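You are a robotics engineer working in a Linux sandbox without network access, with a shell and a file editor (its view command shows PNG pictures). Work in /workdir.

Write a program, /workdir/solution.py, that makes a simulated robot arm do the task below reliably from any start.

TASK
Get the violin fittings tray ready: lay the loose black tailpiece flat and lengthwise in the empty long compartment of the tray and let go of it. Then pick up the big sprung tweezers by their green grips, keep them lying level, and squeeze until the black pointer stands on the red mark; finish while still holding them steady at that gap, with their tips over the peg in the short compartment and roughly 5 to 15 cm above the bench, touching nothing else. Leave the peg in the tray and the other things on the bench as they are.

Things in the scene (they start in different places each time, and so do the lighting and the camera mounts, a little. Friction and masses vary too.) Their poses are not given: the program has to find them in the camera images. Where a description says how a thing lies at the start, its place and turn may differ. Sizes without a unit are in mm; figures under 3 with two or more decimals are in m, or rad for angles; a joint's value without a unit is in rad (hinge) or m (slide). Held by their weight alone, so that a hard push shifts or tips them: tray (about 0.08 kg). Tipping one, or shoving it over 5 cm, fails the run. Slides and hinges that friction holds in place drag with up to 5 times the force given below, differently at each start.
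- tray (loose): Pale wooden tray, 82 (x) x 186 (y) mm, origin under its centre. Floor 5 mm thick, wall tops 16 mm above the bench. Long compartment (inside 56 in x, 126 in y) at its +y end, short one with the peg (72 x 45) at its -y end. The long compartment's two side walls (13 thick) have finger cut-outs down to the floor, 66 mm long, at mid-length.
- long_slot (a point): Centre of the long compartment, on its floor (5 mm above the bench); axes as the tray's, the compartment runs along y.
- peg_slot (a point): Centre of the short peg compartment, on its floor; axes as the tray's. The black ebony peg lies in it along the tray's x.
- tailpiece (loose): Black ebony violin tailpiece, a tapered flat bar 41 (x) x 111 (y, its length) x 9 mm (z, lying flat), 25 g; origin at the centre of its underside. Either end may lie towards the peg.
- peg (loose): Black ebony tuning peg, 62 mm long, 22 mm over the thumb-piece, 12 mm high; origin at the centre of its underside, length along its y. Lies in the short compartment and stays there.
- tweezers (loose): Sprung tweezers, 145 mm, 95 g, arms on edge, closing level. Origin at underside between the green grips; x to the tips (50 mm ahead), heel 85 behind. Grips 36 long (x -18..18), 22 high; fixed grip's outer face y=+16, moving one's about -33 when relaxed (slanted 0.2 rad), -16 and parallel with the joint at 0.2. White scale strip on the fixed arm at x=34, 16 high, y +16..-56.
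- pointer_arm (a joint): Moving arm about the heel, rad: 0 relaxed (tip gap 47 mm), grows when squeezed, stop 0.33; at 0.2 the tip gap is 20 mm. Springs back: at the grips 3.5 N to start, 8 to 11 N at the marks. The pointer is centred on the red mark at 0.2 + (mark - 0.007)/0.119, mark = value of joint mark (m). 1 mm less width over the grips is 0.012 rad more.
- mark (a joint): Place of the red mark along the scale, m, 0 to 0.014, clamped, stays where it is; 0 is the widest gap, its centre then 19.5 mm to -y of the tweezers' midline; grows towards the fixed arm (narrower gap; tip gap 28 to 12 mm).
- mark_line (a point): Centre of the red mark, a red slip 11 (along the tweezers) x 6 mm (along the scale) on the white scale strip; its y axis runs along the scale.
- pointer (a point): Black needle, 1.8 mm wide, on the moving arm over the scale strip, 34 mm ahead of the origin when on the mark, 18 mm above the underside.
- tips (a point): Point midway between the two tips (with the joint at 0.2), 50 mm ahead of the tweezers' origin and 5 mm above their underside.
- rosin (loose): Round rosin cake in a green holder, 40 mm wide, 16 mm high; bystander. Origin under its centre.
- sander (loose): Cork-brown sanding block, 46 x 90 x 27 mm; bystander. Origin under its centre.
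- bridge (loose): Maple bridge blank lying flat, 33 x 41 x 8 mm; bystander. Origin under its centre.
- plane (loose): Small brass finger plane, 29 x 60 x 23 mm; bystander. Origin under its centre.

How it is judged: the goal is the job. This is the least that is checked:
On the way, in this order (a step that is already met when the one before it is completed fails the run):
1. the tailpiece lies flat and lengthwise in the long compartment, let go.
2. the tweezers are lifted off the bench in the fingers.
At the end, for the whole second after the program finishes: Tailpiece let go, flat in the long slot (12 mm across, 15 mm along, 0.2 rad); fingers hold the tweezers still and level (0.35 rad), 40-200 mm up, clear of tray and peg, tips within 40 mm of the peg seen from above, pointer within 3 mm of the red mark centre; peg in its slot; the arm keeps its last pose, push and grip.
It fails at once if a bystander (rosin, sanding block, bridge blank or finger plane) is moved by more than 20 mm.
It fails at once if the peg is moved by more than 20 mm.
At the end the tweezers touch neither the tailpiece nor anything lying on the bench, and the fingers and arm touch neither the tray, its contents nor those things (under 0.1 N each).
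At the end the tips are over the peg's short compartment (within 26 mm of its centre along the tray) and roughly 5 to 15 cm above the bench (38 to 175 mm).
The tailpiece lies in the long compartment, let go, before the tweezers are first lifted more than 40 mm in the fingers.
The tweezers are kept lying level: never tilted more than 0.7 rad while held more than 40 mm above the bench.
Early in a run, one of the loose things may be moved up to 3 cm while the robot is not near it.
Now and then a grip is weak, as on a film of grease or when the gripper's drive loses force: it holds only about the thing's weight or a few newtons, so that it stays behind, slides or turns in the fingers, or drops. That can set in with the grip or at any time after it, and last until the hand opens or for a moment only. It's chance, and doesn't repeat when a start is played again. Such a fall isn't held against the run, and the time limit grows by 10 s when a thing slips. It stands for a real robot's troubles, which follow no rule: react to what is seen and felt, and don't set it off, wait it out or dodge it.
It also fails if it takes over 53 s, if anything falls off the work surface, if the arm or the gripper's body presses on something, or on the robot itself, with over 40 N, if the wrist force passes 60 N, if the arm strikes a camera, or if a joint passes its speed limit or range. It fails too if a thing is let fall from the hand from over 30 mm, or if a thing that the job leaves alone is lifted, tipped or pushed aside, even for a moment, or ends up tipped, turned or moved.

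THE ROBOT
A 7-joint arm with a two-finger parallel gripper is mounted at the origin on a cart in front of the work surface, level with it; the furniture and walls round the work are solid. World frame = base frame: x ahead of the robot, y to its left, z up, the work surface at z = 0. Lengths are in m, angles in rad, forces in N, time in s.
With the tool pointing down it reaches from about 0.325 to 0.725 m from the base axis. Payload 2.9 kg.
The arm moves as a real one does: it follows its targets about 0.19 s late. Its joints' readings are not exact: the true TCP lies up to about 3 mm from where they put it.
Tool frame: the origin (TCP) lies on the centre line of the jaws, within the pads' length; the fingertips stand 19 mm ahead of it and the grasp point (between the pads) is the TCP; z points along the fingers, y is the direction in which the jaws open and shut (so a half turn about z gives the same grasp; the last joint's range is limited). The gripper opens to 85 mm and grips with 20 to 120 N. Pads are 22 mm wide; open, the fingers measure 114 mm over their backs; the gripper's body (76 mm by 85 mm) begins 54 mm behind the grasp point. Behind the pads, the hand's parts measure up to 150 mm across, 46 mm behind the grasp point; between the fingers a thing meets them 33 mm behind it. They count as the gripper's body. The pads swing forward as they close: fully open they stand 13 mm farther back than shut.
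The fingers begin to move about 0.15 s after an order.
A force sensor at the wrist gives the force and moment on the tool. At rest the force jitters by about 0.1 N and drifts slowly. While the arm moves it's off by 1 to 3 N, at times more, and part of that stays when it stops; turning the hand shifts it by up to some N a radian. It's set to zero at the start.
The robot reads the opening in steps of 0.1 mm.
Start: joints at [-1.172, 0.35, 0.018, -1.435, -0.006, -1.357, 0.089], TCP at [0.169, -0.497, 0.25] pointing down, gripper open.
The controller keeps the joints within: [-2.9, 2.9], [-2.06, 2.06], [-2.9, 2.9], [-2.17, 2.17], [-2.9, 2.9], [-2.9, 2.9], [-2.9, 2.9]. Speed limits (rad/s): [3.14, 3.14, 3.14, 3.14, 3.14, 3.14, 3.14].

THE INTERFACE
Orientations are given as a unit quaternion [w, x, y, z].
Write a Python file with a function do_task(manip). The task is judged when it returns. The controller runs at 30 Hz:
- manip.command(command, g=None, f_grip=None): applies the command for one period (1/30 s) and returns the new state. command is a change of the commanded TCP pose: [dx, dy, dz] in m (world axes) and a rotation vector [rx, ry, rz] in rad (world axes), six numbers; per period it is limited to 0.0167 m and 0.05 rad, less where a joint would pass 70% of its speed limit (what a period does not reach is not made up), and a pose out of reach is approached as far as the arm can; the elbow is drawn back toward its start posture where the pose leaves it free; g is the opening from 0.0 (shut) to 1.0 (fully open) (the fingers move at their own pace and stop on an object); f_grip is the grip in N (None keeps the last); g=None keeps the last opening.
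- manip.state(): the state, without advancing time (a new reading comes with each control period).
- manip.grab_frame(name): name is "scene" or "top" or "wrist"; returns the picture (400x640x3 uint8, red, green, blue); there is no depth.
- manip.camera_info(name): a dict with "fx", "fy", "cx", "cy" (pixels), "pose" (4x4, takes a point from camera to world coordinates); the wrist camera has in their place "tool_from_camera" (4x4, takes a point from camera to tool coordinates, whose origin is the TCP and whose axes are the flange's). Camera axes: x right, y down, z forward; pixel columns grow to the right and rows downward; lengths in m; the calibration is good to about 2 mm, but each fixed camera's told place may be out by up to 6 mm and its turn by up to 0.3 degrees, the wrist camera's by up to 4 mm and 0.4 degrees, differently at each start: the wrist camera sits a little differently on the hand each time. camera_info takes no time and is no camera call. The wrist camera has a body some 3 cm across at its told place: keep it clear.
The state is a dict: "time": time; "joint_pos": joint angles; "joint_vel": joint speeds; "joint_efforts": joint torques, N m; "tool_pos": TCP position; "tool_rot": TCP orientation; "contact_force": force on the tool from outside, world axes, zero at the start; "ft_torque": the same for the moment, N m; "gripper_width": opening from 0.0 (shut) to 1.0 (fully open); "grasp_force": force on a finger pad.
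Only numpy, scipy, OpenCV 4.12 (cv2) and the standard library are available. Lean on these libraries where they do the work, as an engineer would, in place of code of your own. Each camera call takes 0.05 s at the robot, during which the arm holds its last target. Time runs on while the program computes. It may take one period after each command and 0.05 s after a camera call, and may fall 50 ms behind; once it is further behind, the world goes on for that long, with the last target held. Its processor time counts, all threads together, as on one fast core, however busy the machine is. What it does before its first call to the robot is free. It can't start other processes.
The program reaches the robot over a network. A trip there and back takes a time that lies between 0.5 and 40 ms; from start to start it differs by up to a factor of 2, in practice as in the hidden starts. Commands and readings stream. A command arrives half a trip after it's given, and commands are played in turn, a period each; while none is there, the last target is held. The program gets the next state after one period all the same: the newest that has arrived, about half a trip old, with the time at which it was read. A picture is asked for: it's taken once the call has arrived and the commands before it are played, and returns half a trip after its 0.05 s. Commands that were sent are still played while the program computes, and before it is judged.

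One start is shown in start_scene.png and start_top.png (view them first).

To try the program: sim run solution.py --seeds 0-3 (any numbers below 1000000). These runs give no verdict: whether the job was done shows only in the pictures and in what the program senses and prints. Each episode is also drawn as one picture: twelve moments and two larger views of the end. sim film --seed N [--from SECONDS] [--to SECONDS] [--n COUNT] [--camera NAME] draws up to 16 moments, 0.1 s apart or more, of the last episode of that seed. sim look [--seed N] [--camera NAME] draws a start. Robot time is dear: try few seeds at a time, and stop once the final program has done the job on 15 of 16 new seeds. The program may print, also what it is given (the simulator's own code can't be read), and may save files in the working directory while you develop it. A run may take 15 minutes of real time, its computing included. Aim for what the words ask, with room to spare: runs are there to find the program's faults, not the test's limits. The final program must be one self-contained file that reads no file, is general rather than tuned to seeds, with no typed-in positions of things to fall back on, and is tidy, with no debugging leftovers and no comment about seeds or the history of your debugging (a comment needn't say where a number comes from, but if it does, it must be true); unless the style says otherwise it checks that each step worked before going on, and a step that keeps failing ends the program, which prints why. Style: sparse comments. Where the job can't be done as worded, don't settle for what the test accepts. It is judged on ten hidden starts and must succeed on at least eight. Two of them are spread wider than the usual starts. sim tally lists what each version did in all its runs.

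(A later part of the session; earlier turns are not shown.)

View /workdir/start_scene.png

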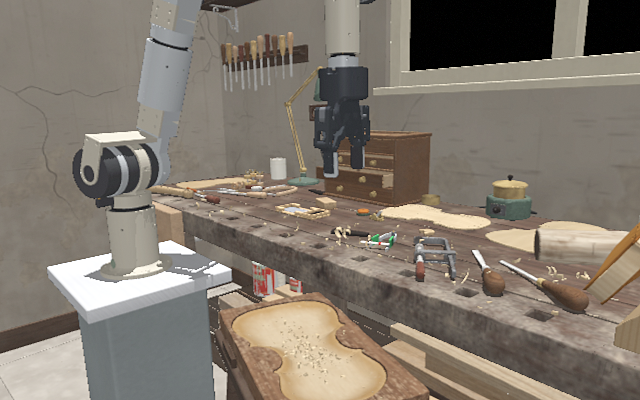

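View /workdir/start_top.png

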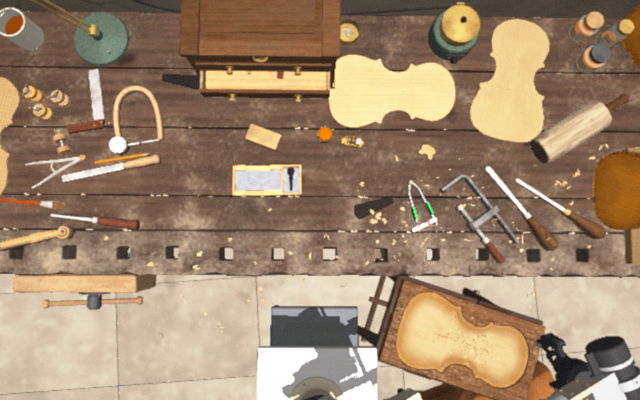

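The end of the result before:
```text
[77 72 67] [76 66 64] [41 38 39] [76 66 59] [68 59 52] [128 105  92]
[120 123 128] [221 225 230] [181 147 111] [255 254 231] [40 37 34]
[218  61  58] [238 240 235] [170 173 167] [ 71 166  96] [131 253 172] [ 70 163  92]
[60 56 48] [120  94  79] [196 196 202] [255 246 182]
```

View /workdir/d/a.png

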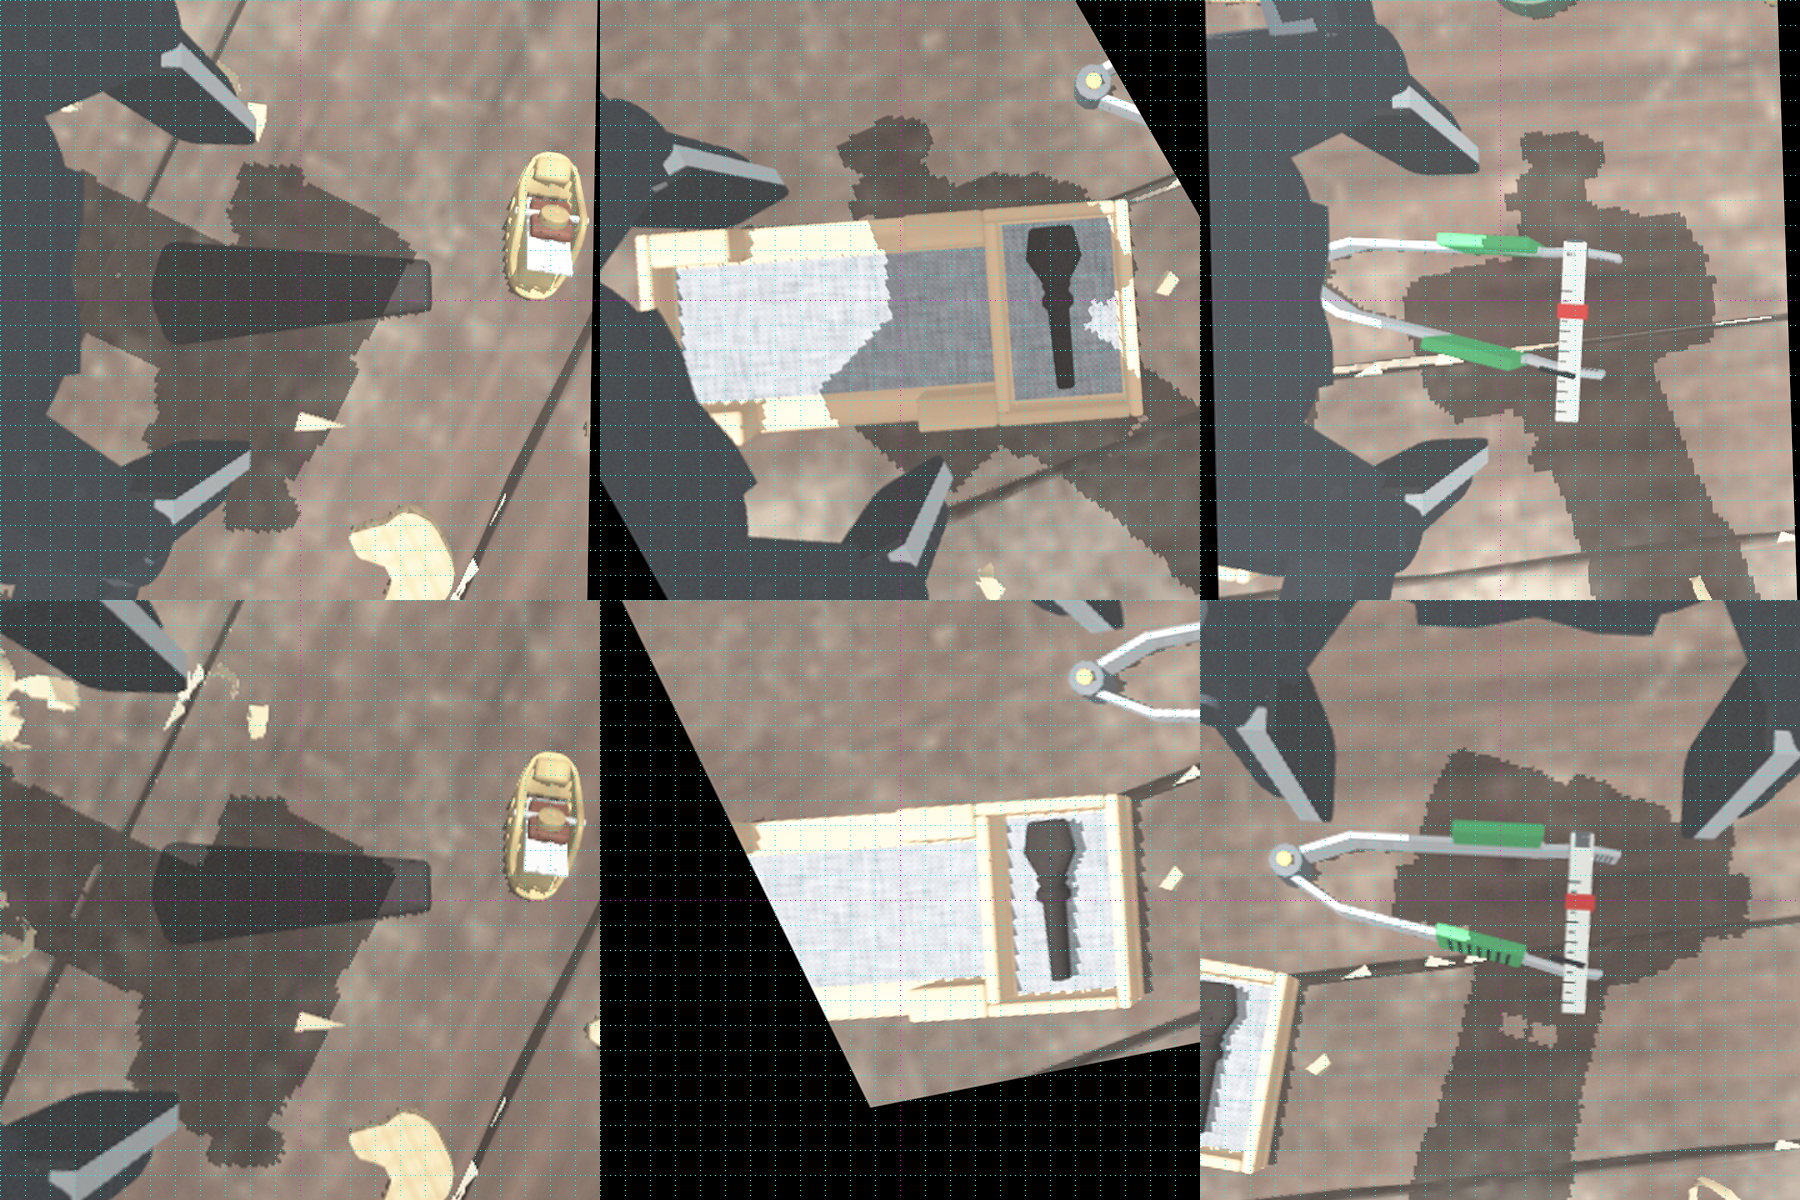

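```bash
cd /workdir; cat > vis.py <<'E'
"""Lay the tailpiece in the tray, then hold the tweezers, squeezed to the mark, over the peg."""
from collections import namedtuple

import cv2
import numpy as np
from scipy.ndimage import map_coordinates
from scipy.optimize import minimize
from scipy.spatial.transform import Rotation

cv2.setNumThreads(1)

MM = 1e-3


# ---------------------------------------------------------------- geometry

def turn(yaw):
    c, s = np.cos(yaw), np.sin(yaw)
    return np.array([[c, -s], [s, c]])


def wrap(angle):
    return (angle + np.pi) % (2 * np.pi) - np.pi


class Pose(namedtuple("Pose", "xy yaw score", defaults=[0.0])):
    """A place and turn on the bench, with the quality of the match that gave it."""

    def at(self, x, y=0.0):
        return self.xy + turn(self.yaw) @ (x, y)

    def local(self, xy):
        return turn(-self.yaw) @ (xy - self.xy)


# ---------------------------------------------------------------- vision

def darkness(rgb):
    return -np.log(rgb[..., 0] + 8)


def paleness(rgb):
    return np.log(rgb[..., 1] + 8)


def whiteness(rgb):
    return np.log(rgb[..., 2] + 8)


def greyness(rgb):
    return 2.5 * np.log((rgb[..., 2] + 8) / (rgb[..., 0] + 8))


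def greenness(rgb):
    return 2 * np.maximum(np.log((rgb[..., 1] + 8) / (np.maximum(rgb[..., 0], rgb[..., 2]) + 8)), 0.05)


def redness(rgb):
    return np.maximum(np.log((rgb[..., 0] + 8) / (rgb[..., 1] + 8)), 0.3)


def box(x0, x1, y0, y1):
    return np.array([(x0, y0), (x1, y0), (x1, y1), (x0, y1), (x0, y0)], float)


Layer = namedtuple("Layer", "feature z points normals")


def layer(feature, z, *outlines):
    """Edge points at height z from anticlockwise outlines (mm); the feature rises inwards."""
    points, normals = [], []
    for outline in outlines:
        for a, b in zip(np.array(outline[:-1], float), np.array(outline[1:], float)):
            length = np.linalg.norm(b - a)
            n = max(1, round(length / 2))
            points += [a + (b - a) * (i + 0.5) / n for i in range(n)]
            normals += [np.array([a[1] - b[1], b[0] - a[0]]) / length] * n
    return Layer(feature, z * MM, np.array(points) * MM, np.array(normals))


# Model x axes point to the tailpiece's narrow end, the tray's peg and the tweezers' tips.
TAILPIECE = [layer(darkness, 6, [(55.5, -10), (55.5, 10), (-47, 20.4), (-52.5, 16), (-55.5, 4),
                                 (-55.5, -4), (-52.5, -16), (-47, -20.4), (55.5, -10)])]
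TRAY = [layer(paleness, 14, box(-93, 93, -41, 41)),
        layer(greyness, 6, box(-88, 38, -28, 28), box(43, 88, -36, 36))]
HEEL = np.array([-85.0, 0.0])
TWEEZERS = [layer(whiteness, 16, box(29.5, 38.5, -56, 16)),
            layer(greenness, 19, box(-18, 18, 9, 16),
                  (box(-18, 18, -16, -9) - HEEL) @ turn(-0.2).T + HEEL)]


class View:
    """One picture with its camera matrix."""

    def __init__(self, image, info, pose):
        self.image = image
        k = np.array([[info["fx"], 0, info["cx"]], [0, info["fy"], info["cy"]], [0, 0, 1]])
        self.matrix = k @ np.linalg.inv(pose)[:3]

    def plan(self, corner, size, res, z):
        """The picture laid onto the level plane at z: columns along x, rows along y."""
        grid = np.array([[res, 0, corner[0]], [0, res, corner[1]], [0, 0, z], [0, 0, 1]])
        return cv2.warpPerspective(self.image, self.matrix @ grid, tuple(int(n) for n in size),
                                   flags=cv2.INTER_LINEAR | cv2.WARP_INVERSE_MAP,
                                   borderMode=cv2.BORDER_REPLICATE).astype(np.float32)

    def edges(self, part, corner, size, res, base):
        """Gradient of a layer's feature, saturating so that shadows hardly change it."""
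        f = cv2.GaussianBlur(part.feature(self.plan(corner, size, res, part.z + base)), (0, 0), 0.7)
        gx, gy = (cv2.Sobel(f, cv2.CV_32F, *d, scale=1 / 8) for d in ((1, 0), (0, 1)))
        norm = np.sqrt(gx * gx + gy * gy + 0.06 ** 2)
        return cv2.GaussianBlur(cv2.merge([gx / norm, gy / norm]), (0, 0), 0.6)


def radius(model):
    return max(np.linalg.norm(part.points, axis=1).max() for part in model) + 4 * MM


def search(view, model, centre, reach, yaws, res, base=0.0, count=1):
    """The best poses of a model within reach of centre, on a grid."""
    r = int(radius(model) / res) + 1
    half = np.ceil(np.broadcast_to(reach, 2) / res).astype(int)
    corner = centre - (half + r) * res
    fields = np.dstack([view.edges(part, corner, 2 * (half + r) + 1, res, base) for part in model])
    total = sum(len(part.points) for part in model)
    scores = []
    for yaw in yaws:
        template = np.zeros((2 * r + 1, 2 * r + 1, fields.shape[2]), np.float32)
        for i, part in enumerate(model):
            col, row = np.rint(part.points @ turn(yaw).T / res + r).astype(int).T
            np.add.at(template[..., 2 * i:2 * i + 2], (row, col), part.normals @ turn(yaw).T / total)
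        scores.append(cv2.matchTemplate(fields, template, cv2.TM_CCORR))
    best, which = np.max(scores, axis=0), np.argmax(scores, axis=0)
    found = []
    for _ in range(count):
        _, score, _, (col, row) = cv2.minMaxLoc(best)
        found.append(Pose(centre + (np.array([col, row]) - half) * res, yaws[which[row, col]], score))
        cv2.circle(best, (col, row), int(0.04 / res), -1, -1)
    return found


def refine(view, model, guess, res, base=0.0):
    r = int((radius(model) + 0.01) / res)
    corner = guess.xy - r * res
    fields = [view.edges(part, corner, (2 * r + 1, 2 * r + 1), res, base) for part in model]

    def misfit(p):
        rot, fits = turn(guess.yaw + 0.02 * p[2]).T, []
        for part, field in zip(model, fields):
            where = ((part.points @ rot + p[:2] * MM) / res + r).T[::-1]
            normals = part.normals @ rot
            fits.append(sum(map_coordinates(field[..., k], where, order=1) * normals[:, k] for k in (0, 1)))
        return -np.concatenate(fits).mean()

    fit = minimize(misfit, np.zeros(3), method="Nelder-Mead",
                   options=dict(initial_simplex=1.5 * np.eye(4, 3) - 0.4, xatol=0.1, fatol=1e-3))
    return Pose(guess.xy + fit.x[:2] * MM, guess.yaw + 0.02 * fit.x[2], -fit.fun)


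def locate(view, model, guess, reach=0.05, swing=0.45, base=0.0):
    """The pose of a model near a guess, from a close picture."""
    yaws = guess.yaw + np.arange(-swing, swing + 0.01, 0.075)
    rough = search(view, model, guess.xy, reach, yaws, 2 * MM, base)[0]
    return refine(view, model, refine(view, model, rough, 2 * MM, base), 0.8 * MM, base)


def survey(view, model):
    """Candidate poses of a model anywhere in the arm's reach on the bench, best first."""
    yaws = np.linspace(-np.pi, np.pi, 48, endpoint=False)
    rough = search(view, model, np.array([0.53, 0.0]), (0.22, 0.45), yaws, 3.5 * MM, count=3)
    return sorted((refine(view, model, p, 2.5 * MM) for p in rough), key=lambda p: -p.score)
E
cat > tv.py <<'E'
from vis import *
import pickle,time
D=pickle.load(open('d/q0.pkl','rb'))
def draw(img,v,model,p,sc=1,off=(0,0),base=0,col=(255,0,255)):
    for L in model:
        q=np.c_[L.points@turn(p.yaw).T+p.xy,np.full(len(L.points),L.z+base),np.ones(len(L.points))]@v.matrix.T
        for u in (q[:,:2]/q[:,2:]-off+.5)*sc-.5: cv2.circle(img,tuple(np.rint(u).astype(int).tolist()),0,col,-1)
if __name__=='__main__':
  O=[]
  for i in range(1,41):
    im=cv2.imread('pics/look_%d.png'%i)[:,:,::-1].copy();v=View(im,D['top_i'],D['top_i']['pose'])
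    o=cv2.resize(im[100:290,140:480],None,fx=1.4,fy=1.4);t=time.process_time();S=[]
    for M in (TAILPIECE,TRAY,TWEEZERS):
        c=survey(v,M);S.append('%.2f/%.2f'%(c[0].score,c[1].score));draw(o,v,M,c[0],1.4,(140,100))
    print(i,S,round(time.process_time()-t,2));O.append(o)
  for k in (0,1): cv2.imwrite('d/m%d.png'%k,np.vstack([np.hstack(O[i:i+4]) for i in range(20*k,20*k+20,4)])[:,:,::-1])
  def cam(s):
    w,x,y,z=s['tool_rot'];T=np.eye(4);T[:3,:3]=Rotation.from_quat([x,y,z,w]).as_matrix();T[:3,3]=s['tool_pos'];return T@D['wi']['tool_from_camera']
  v=View(D['top'],D['top_i'],D['top_i']['pose']);G=[survey(v,M)[0] for M in (TAILPIECE,TRAY,TWEEZERS)];print(G)
  for k,j in enumerate([0,0,1,1,2,2,2,2]):
    im,s=D['shots'][k];t=time.process_time();print(locate(View(im,D['wi'],cam(s)),(TAILPIECE,TRAY,TWEEZERS)[j],G[j]),time.process_time()-t)
E
python3 tv.py
```

View /workdir/d/m0.png

```text
1 ['0.91/0.78', '0.88/0.52', '0.84/0.41'] 0.94
2 ['0.80/0.75', '0.84/0.45', '0.84/0.41'] 0.91
3 ['0.90/0.77', '0.87/0.56', '0.83/0.45'] 0.91
4 ['0.85/0.65', '0.91/0.55', '0.84/0.42'] 0.89
5 ['0.88/0.68', '0.89/0.51', '0.83/0.42'] 0.91
6 ['0.91/0.67', '0.87/0.59', '0.85/0.42'] 0.9
7 ['0.93/0.79', '0.85/0.57', '0.82/0.42'] 0.93
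8 ['0.89/0.67', '0.88/0.54', '0.84/0.41'] 0.87
9 ['0.84/0.67', '0.88/0.56', '0.85/0.42'] 0.84
10 ['0.85/0.72', '0.87/0.53', '0.85/0.41'] 0.85
11 ['0.90/0.59', '0.84/0.51', '0.82/0.41'] 0.89
12 ['0.90/0.64', '0.88/0.53', '0.81/0.41'] 0.9
13 ['0.87/0.77', '0.91/0.53', '0.83/0.42'] 0.93
14 ['0.89/0.72', '0.90/0.52', '0.80/0.42'] 0.97
15 ['0.88/0.62', '0.90/0.52', '0.83/0.42'] 0.97
16 ['0.89/0.66', '0.88/0.54', '0.85/0.40'] 0.96
17 ['0.77/0.75', '0.87/0.53', '0.82/0.41'] 0.93
18 ['0.90/0.66', '0.89/0.62', '0.84/0.41'] 0.93
19 ['0.91/0.67', '0.87/0.55', '0.82/0.42'] 0.93
20 ['0.78/0.77', '0.84/0.51', '0.85/0.42'] 0.94
21 ['0.86/0.64', '0.89/0.52', '0.85/0.41'] 0.96
22 ['0.81/0.65', '0.85/0.58', '0.83/0.41'] 0.94
23 ['0.85/0.69', '0.90/0.57', '0.84/0.40'] 0.9
24 ['0.78/0.71', '0.90/0.59', '0.84/0.42'] 0.93
25 ['0.79/0.68', '0.85/0.51', '0.84/0.41'] 0.88
26 ['0.88/0.64', '0.88/0.54', '0.84/0.41'] 0.89
27 ['0.89/0.67', '0.90/0.51', '0.82/0.41'] 0.9
28 ['0.91/0.67', '0.89/0.56', '0.84/0.42'] 0.9
29 ['0.87/0.65', '0.87/0.52', '0.84/0.41'] 0.91
30 ['0.78/0.69', '0.87/0.54', '0.84/0.40'] 0.91
31 ['0.90/0.68', '0.91/0.54', '0.85/0.41'] 0.93
32 ['0.87/0.66', '0.91/0.57', '0.82/0.40'] 0.92
33 ['0.91/0.67', '0.86/0.53', '0.84/0.42'] 0.94
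34 ['0.81/0.75', '0.87/0.52', '0.83/0.42'] 0.94
35 ['0.72/0.62', '0.90/0.58', '0.83/0.39'] 0.95
36 ['0.89/0.63', '0.88/0.56', '0.85/0.42'] 0.93
37 ['0.87/0.66', '0.89/0.55', '0.84/0.40'] 0.94
38 ['0.89/0.62', '0.87/0.50', '0.81/0.35'] 0.93
39 ['0.77/0.74', '0.89/0.54', '0.83/0.47'] 0.91
40 ['0.89/0.71', '0.87/0.66', '0.83/0.41'] 0.92
[Pose(xy=array([ 0.63364097, -0.17298968]), yaw=np.float64(0.4861707001558694), score=np.float64(0.9101133958989996)), Pose(xy=array([0.54935995, 0.23735599]), yaw=np.float64(-1.8664204257791335), score=np.float64(0.8660863030209577)), Pose(xy=array([0.59229027, 0.04890639]), yaw=np.float64(-1.743820820719357), score=np.float64(0.8353153486796311))]
Pose(xy=array([ 0.6261405, -0.1739169]), yaw=np.float64(0.5006957893289459), score=np.float64(0.8975415901850446)) 0.021164200000001188
Pose(xy=array([ 0.62611704, -0.17375923]), yaw=np.float64(0.5012737340342646), score=np.float64(0.8842263579250782)) 0.02173507999999913
Pose(xy=array([0.54081706, 0.23888532]), yaw=np.float64(-1.845259287372265), score=np.float64(0.7980990759625763)) 0.06119034999999684
Pose(xy=array([0.54015214, 0.23962627]), yaw=np.float64(-1.8449755290549716), score=np.float64(0.6876416655599633)) 0.06036260999999854
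Pose(xy=array([0.58581689, 0.05188402]), yaw=np.float64(-1.7316930816990947), score=np.float64(0.8365433979403097)) 0.04506030999999666
Pose(xy=array([0.58544638, 0.05222608]), yaw=np.float64(-1.7297990772817113), score=np.float64(0.7988434341938253)) 0.044867960000004814
Pose(xy=array([0.5874294 , 0.05140155]), yaw=np.float64(-1.7292508191328504), score=np.float64(0.8032821574487815)) 0.04433982000000469
Pose(xy=array([0.5881766 , 0.04909007]), yaw=np.float64(-1.7321678807901542), score=np.float64(0.7341069254335818)) 0.043713900000000194
```

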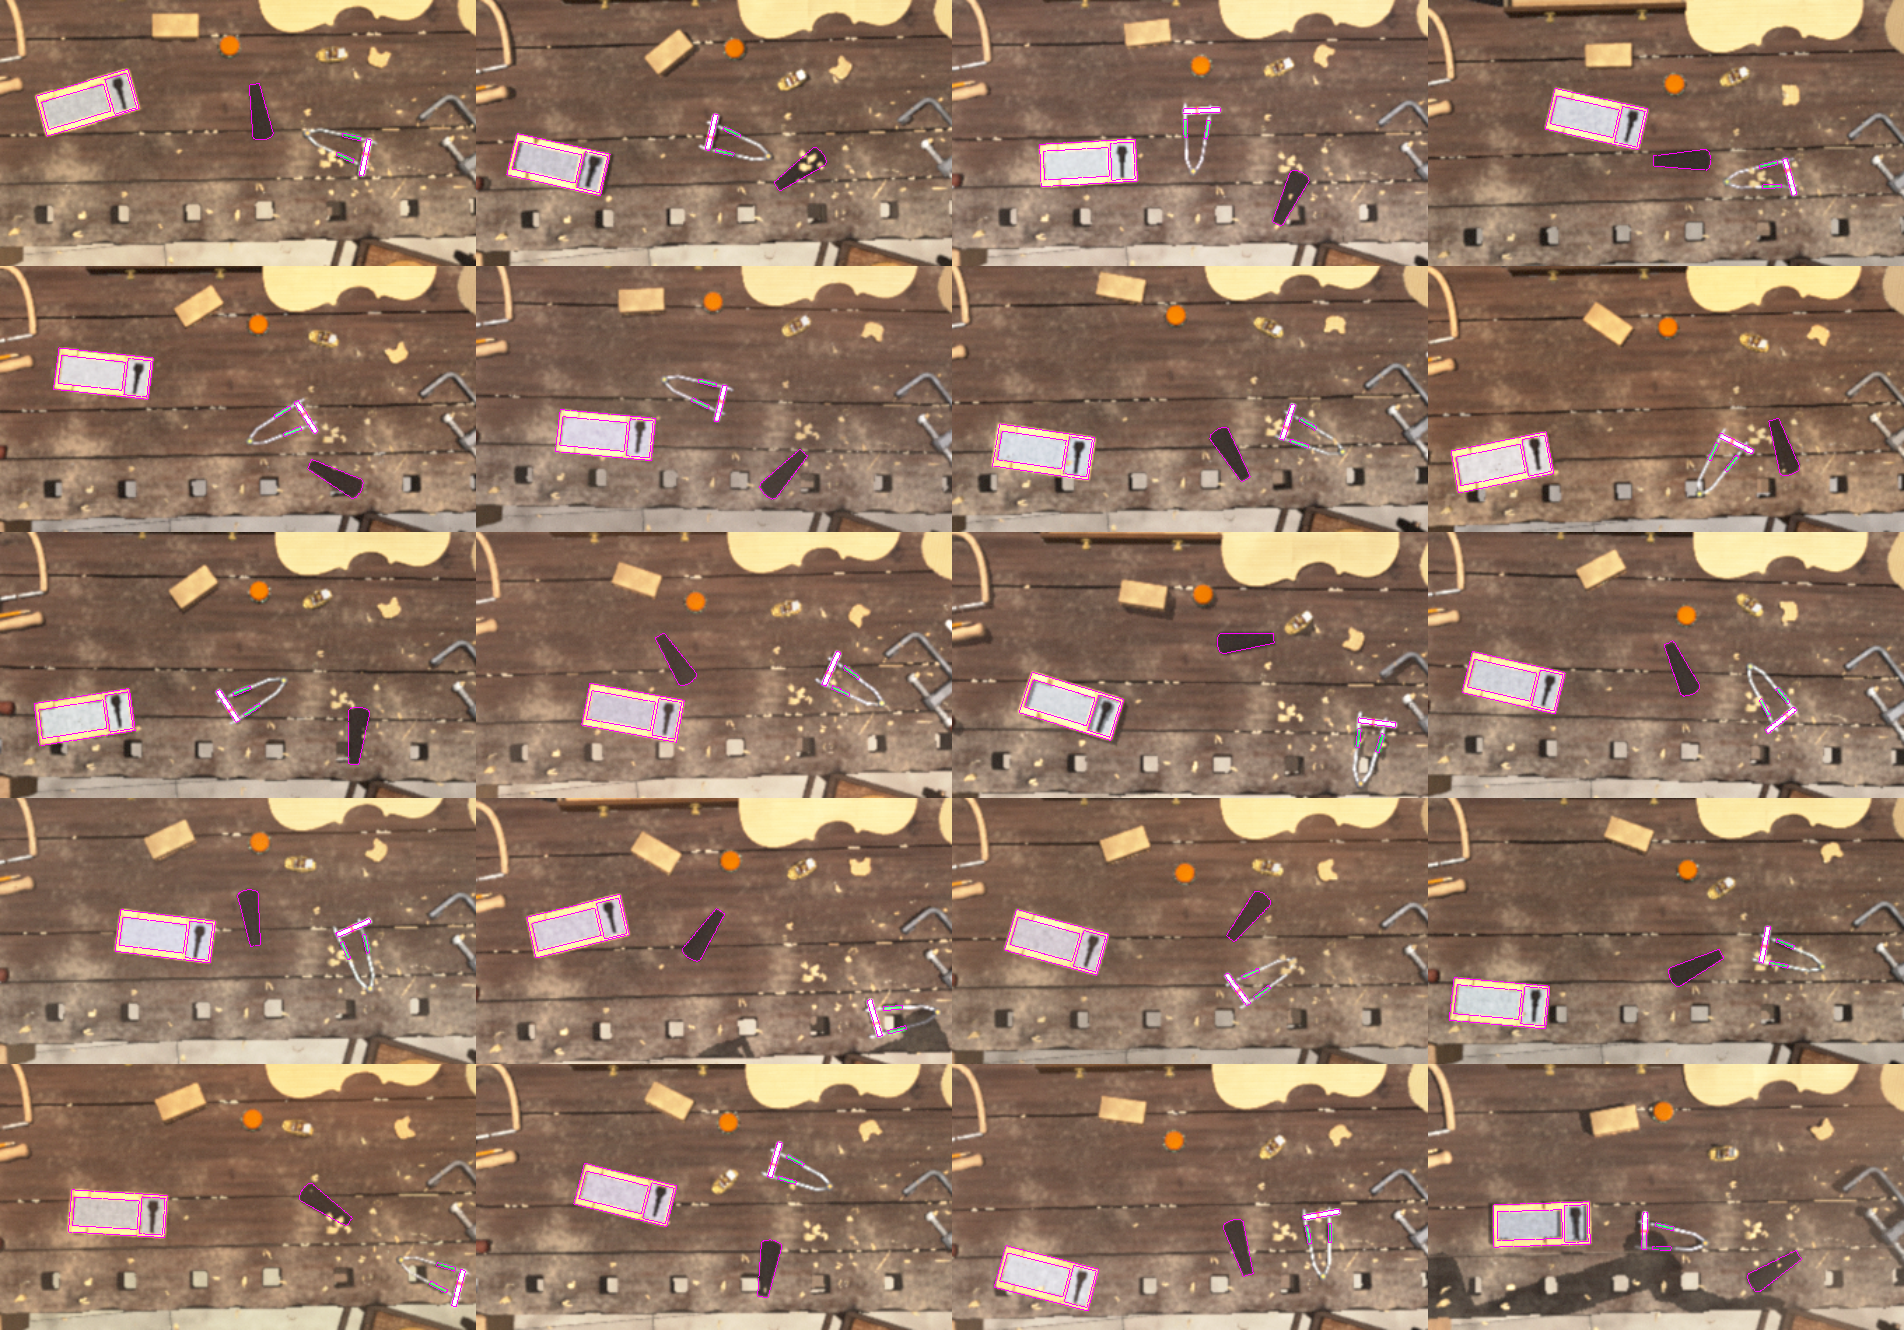

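```bash
cd /workdir; cat > ctl.py <<'E'


# ---------------------------------------------------------------- arm

OPEN = 0.085


def fingertip(width):
    """How far the fingertips stand ahead of the TCP at an opening."""
    link = 0.057
    return 0.019 - link + np.sqrt(link ** 2 - (width / 2 - 0.006) ** 2)


def pointing_down(yaw):
    return Rotation.from_euler("xz", [np.pi, yaw])


def azimuth(xy):
    return np.arctan2(xy[1], xy[0])


def reachable_yaw(xy, yaw):
    """The equivalent yaw that winds the wrist least at this place."""
    return azimuth(xy) + wrap(yaw - azimuth(xy))


class Arm:
    def __init__(self, manip):
        self.manip = manip
        self.state = manip.state()
        self.watch = None
        self.yaw = azimuth(self.tcp)
        self.sync()

    tcp = property(lambda self: np.array(self.state["tool_pos"]))
    width = property(lambda self: self.state["gripper_width"] * OPEN)
    attitude = property(lambda self: Rotation.from_quat(np.roll(self.state["tool_rot"], -1)))

    @property
    def pose(self):
        return Pose(self.tcp[:2], self.yaw + wrap(azimuth(self.attitude.apply([1, 0, 0])) - self.yaw))

    def sync(self):
        """At rest, take the measured pose as the commanded one, so that errors do not add up."""
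        self.target, self.rot, self.yaw = self.tcp, self.attitude, self.pose.yaw

    def step(self, target=None, rot=None, width=None, force=None):
        target = self.target if target is None else target
        rot = self.rot if rot is None else rot
        change = np.r_[target - self.target, (rot * self.rot.inv()).as_rotvec()]
        self.target, self.rot = target, rot
        self.state = self.manip.command(change, None if width is None else width / OPEN, force)
        if self.watch:
            self.watch()

    def wait(self, periods):
        for _ in range(periods):
            self.step()

    def settle(self):
        track = []
        for _ in range(45):
            self.step()
            track.append(np.r_[self.tcp, 0.1 * self.pose.yaw])
            if len(track) > 7 and np.linalg.norm(track[-1] - track[-4]) < 0.3 * MM:
                break
        self.sync()

    def move(self, xy=None, z=None, yaw=None, speed=0.35, settle=True):
        """A smooth move with the tool pointing down, on an arc round the base."""
        xy = self.target[:2] if xy is None else xy
        z = self.target[2] if z is None else z
        yaw = self.yaw if yaw is None else yaw
        start = np.array([np.hypot(*self.target[:2]), azimuth(self.target), self.target[2], self.yaw])
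        span = np.array([np.hypot(*xy), azimuth(xy), z, yaw]) - start
        length = np.linalg.norm(np.r_[xy, z] - self.target)
        cruise = max(length / speed, abs(span[3]) / 1.35, abs(span[3] - span[1]) / 1.7, 0.1)
        ramp = np.hanning(int(np.clip(30 * cruise, 7, 13)))[1:-1]
        pace = np.convolve(np.ones(int(np.ceil(30 * cruise))), ramp)
        tilt = (self.rot * pointing_down(self.yaw).inv()).as_rotvec()
        for u in np.cumsum(pace) / pace.sum():
            r, angle, height, self.yaw = start + u * span
            self.step(np.array([r * np.cos(angle), r * np.sin(angle), height]),
                      Rotation.from_rotvec((1 - u) * tilt) * pointing_down(self.yaw))
        if settle:
            self.settle()

    def align(self, xy, z, yaw, speed=0.2):
        for _ in range(3):
            self.move(xy, z, yaw, speed)
            if np.linalg.norm(self.tcp - np.r_[xy, z]) < 2 * MM and abs(self.yaw - yaw) < 0.025:
                return
        raise Setback("the arm does not reach the pose")

    def lower(self, floor, push, speed=0.02):
        """Go down to floor or until something pushes back; True on contact."""
        rest = self.state["contact_force"][2]
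        spare = 8
        while spare:
            z = max(floor, self.target[2] - speed / 30)
            spare -= int(z == floor)
            self.step(np.r_[self.target[:2], z])
            if self.state["contact_force"][2] - rest > push:
                self.step(np.r_[self.target[:2], self.tcp[2]])
                return True
        return False

    def grip(self, width, force=None):
        self.step(width=width, force=force)
        track = []
        for _ in range(50):
            self.step()
            track.append(self.width)
            if len(track) > 8 and abs(track[-1] - track[-4]) < 0.15 * MM:
                break

    def look(self, name="wrist"):
        image, info = self.manip.grab_frame(name), self.manip.camera_info(name)
        if name != "wrist":
            return View(image, info, info["pose"])
        tool = np.eye(4)
        tool[:3, :3], tool[:3, 3] = self.attitude.as_matrix(), self.tcp
        return View(image, info, tool @ info["tool_from_camera"])


class Setback(Exception):
    """A step did not work and may be tried again."""
E
cat > t1.py <<'E'

def do_task(m):
    a=Arm(m); v=a.look('top'); tp,tr,tw=[survey(v,M)[0] for M in (TAILPIECE,TRAY,TWEEZERS)]
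    P=lambda *x: print('%.2f'%a.state['time'],*x,a.state['joint_pos'].round(2),a.state['contact_force'].round(1),a.state['ft_torque'].round(3),round(a.width*1e3,1),round(a.state['grasp_force'],1))
    y=min((reachable_yaw(tp.xy,tp.yaw+k) for k in (0,np.pi)),key=lambda y:abs(y-azimuth(tp.xy)))
    a.step(width=.054);a.move(tp.xy,.1,y); tp=locate(a.look(),TAILPIECE,tp);P(tp)
    y+=wrap(2*(tp.yaw-y))/2
    a.align(tp.at(-.005),.028,y);P(a.lower(.005,3),a.tcp)
    bench=a.tcp[2]-fingertip(a.width);P(bench)
    a.move(z=bench+fingertip(.033)+.0015);a.look();a.grip(0,40);a.look();zg=a.tcp[2]-bench;P('grip')
    a.move(z=.08,settle=False);y2=min((reachable_yaw(tr.xy,tr.yaw+k) for k in (0,np.pi)),key=lambda q:abs(q-y))
    a.move(tr.at(-.025),.08,y2);v=a.look();tr=locate(v,TRAY,tr);P(tr)
    fl=round((tp.yaw-y)/np.pi)*np.pi
    h=locate(v,TAILPIECE,Pose(Pose(a.pose.xy,a.yaw+fl).at(.005),a.yaw+fl),.012,.15,a.tcp[2]-zg);off=a.pose.local(h.xy);P(h.score,off,wrap(h.yaw-a.yaw-fl))
    y2=a.yaw+wrap(2*(tr.yaw-h.yaw))/2
    a.align(tr.at(-.025)-turn(y2)@off,bench+zg+.02,y2);a.look();P(a.lower(bench+zg-.002,5),a.tcp[2]-bench-zg)
    a.grip(.048);a.move(z=.1);v=a.look();tr=locate(v,TRAY,tr,.01,.1);h=locate(v,TAILPIECE,Pose(tr.at(-.025),y2+fl),.02,.2,.005);P(tr,h,tr.local(h.xy))
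    y=reachable_yaw(tw.xy,tw.yaw);a.step(width=.07);a.move(tw.at(0,-.009),.085,y);tw=locate(a.look(),TWEEZERS,tw);P(tw)
    y+=wrap(tw.yaw-y);a.align(tw.at(-.002,-.009),.05,y);P(a.lower(bench+.024,5,.05));a.look()
    for w in (.038,.032,.027,.032): a.grip(w,40);a.look();P(w)
    a.move(z=.045);a.look();P('lift')
    a.move(z=.09,settle=False);y=reachable_yaw(tr.xy,tr.yaw+np.pi);a.move(tr.at(.0655+.052),.09,y);a.look();P('end');a.wait(30);a.look();P('e')
E
cat > rec.py <<'E'


_inner = do_task
def do_task(m):
    import pickle, traceback, hashlib
    L = {'shots': [], 'log': []}
    class W:
        def __getattr__(s, k): return getattr(m, k)
        def grab_frame(s, n):
            im = m.grab_frame(n); L['shots'].append((n, im, m.state(), m.camera_info(n))); return im
        def command(s, c, g=None, f=None):
            st = m.command(c, g, f); L['log'].append((c, g, f, st)); return st
    try: _inner(W())
    except Exception: print(traceback.format_exc())
    tag = hashlib.md5(L['shots'][0][3]['pose'].tobytes()).hexdigest()[:4]
    print('tag', tag)
    pickle.dump(L, open('d/r_%s.pkl' % tag, 'wb'))
E
cat > sheet.py <<'E'
import sys,pickle,cv2,numpy as np
L=pickle.load(open('d/r_%s.pkl'%sys.argv[1],'rb'));S=L['shots']
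if len(sys.argv)>2:S=S[int(sys.argv[2]):int(sys.argv[3])]
I=[cv2.putText(s[1].copy(),'%.1f'%s[2]['time'],(5,20),0,.7,(255,255,0),2) for s in S]
while len(I)%3:I.append(I[0]*0)
cv2.imwrite('d/a.png',np.vstack([np.hstack(I[i:i+3]) for i in range(0,len(I),3)])[:,:,::-1])
E
cat vis.py ctl.py t1.py rec.py > dev.py; sim run dev.py --seeds 27 | tee d/out; python3 sheet.py $(grep tag d/out | awk '{print $2}') 1 17
```

View /workdir/d/a.png

```text
seed 27: ran (33.97 s, 0.97 s of it while the program computed)
  peaks (forces smoothed over 0.04 s; joint_speed as a share of its limit): {'wrist_N': 16.45, 'joint_speed': 0.35}
  printed:
    4.33 Pose(xy=array([ 0.50038317, -0.10296914]), yaw=np.float64(-2.0851151601988893), score=np.float64(0.8401410661313033)) [-0.33  0.42  0.27 -1.76 -0.14 -0.97 -1.05] [-1.3  1.1  0.1] [0.025 0.056 0.011] 54.0 0.0
    7.82 True [ 0.50349646 -0.09885213  0.01455869] [-0.15  0.58  0.05 -1.77 -0.04 -0.79 -1.12] [-2.   2.  15.4] [0.465 0.618 0.021] 54.0 7.6
    7.82 -0.00043268273265659185 [-0.15  0.58  0.05 -1.77 -0.04 -0.79 -1.12] [-2.   2.  15.4] [0.465 0.618 0.021] 54.0 7.6
    9.28 grip [-0.12  0.58  0.02 -1.76 -0.02 -0.8  -1.15] [-1.   1.   1.5] [0.057 0.036 0.005] 31.1 39.4
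    11.44 Pose(xy=array([0.57893303, 0.16295384]), yaw=np.float64(-1.6529594688201583), score=np.float64(0.2725228334583505)) [ 0.28  0.67  0.16 -1.41 -0.11 -1.08 -1.02] [-1.6  1.  -0.2] [0.024 0.049 0.018] 31.1 39.3
    11.44 0.5411111391257459 [-0.00476418 -0.00196127] -0.006677758879704676 [ 0.28  0.67  0.16 -1.41 -0.11 -1.08 -1.02] [-1.6  1.  -0.2] [0.024 0.049 0.018] 31.1 39.3
    14.76 True 0.004801690109038276 [ 0.34  0.74  0.08 -1.43 -0.07 -0.96 -1.06] [-2.7  1.2 11.8] [0.097 0.361 0.008] 31.1 40.4
    16.36 Pose(xy=array([0.57816593, 0.16325528]), yaw=np.float64(-1.6599955768718704), score=np.float64(0.4948019292242677)) Pose(xy=array([0.58349544, 0.18856811]), yaw=np.float64(-1.6608663358659708), score=np.float64(0.9443568090838982)) [-0.02568696  0.00305343] [ 0.35  0.66  0.08 -1.37 -0.05 -1.12 -1.07] [-1.8  0.8 -0.2] [0.03  0.057 0.021] 48.0 0.0
    20.72 Pose(xy=array([ 0.45137362, -0.266991  ]), yaw=np.float64(-2.9567052843039656), score=np.float64(0.8306592468296204)) [-0.12  0.66 -0.48 -1.54  0.34 -1.02  2.26] [-1.3 -0.3  0.2] [-0.004  0.045  0.005] 70.0 0.0
    23.55 False [-0.3   0.63 -0.18 -1.68  0.15 -0.84  2.41] [-1.3 -0.   0. ] [ 0.005  0.046 -0.001] 70.0 0.0
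    24.14 0.038 [-0.32  0.63 -0.16 -1.69  0.12 -0.83  2.43] [-1.9 -0.6 13.7] [-0.11   0.08  -0.042] 38.2 8.7
    24.53 0.032 [-0.33  0.63 -0.14 -1.69  0.1  -0.83  2.43] [-1.5 -0.5 13.8] [-0.086  0.06   0.006] 32.2 10.9
    24.93 0.027 [-0.34  0.62 -0.13 -1.69  0.09 -0.83  2.44] [-1.5 -0.5 14.2] [-0.104  0.039 -0.022] 27.2 12.2
    25.32 0.032 [-0.35  0.62 -0.12 -1.7   0.08 -0.83  2.45] [-1.4 -0.7 11.9] [-0.09   0.038 -0.052] 32.1 8.3
    26.78 lift [-0.37  0.57 -0.08 -1.69  0.06 -0.87  2.48] [-1.4 -0.3 -1.1] [-0.001  0.059  0.002] 32.1 9.2
    31.55 end [-0.16  0.54  0.45 -1.63 -0.26 -1.04 -1.12] [-1.7  1.  -1. ] [0.024 0.048 0.014] 32.1 9.2
    32.61 e [-0.06  0.55  0.31 -1.59 -0.19 -1.03 -1.18] [-1.9  0.9 -1. ] [0.041 0.058 0.006] 32.1 9.2
    tag 159c
seed 27 drawn, picture: /workdir/pics/film_3_27.png
1 run
```

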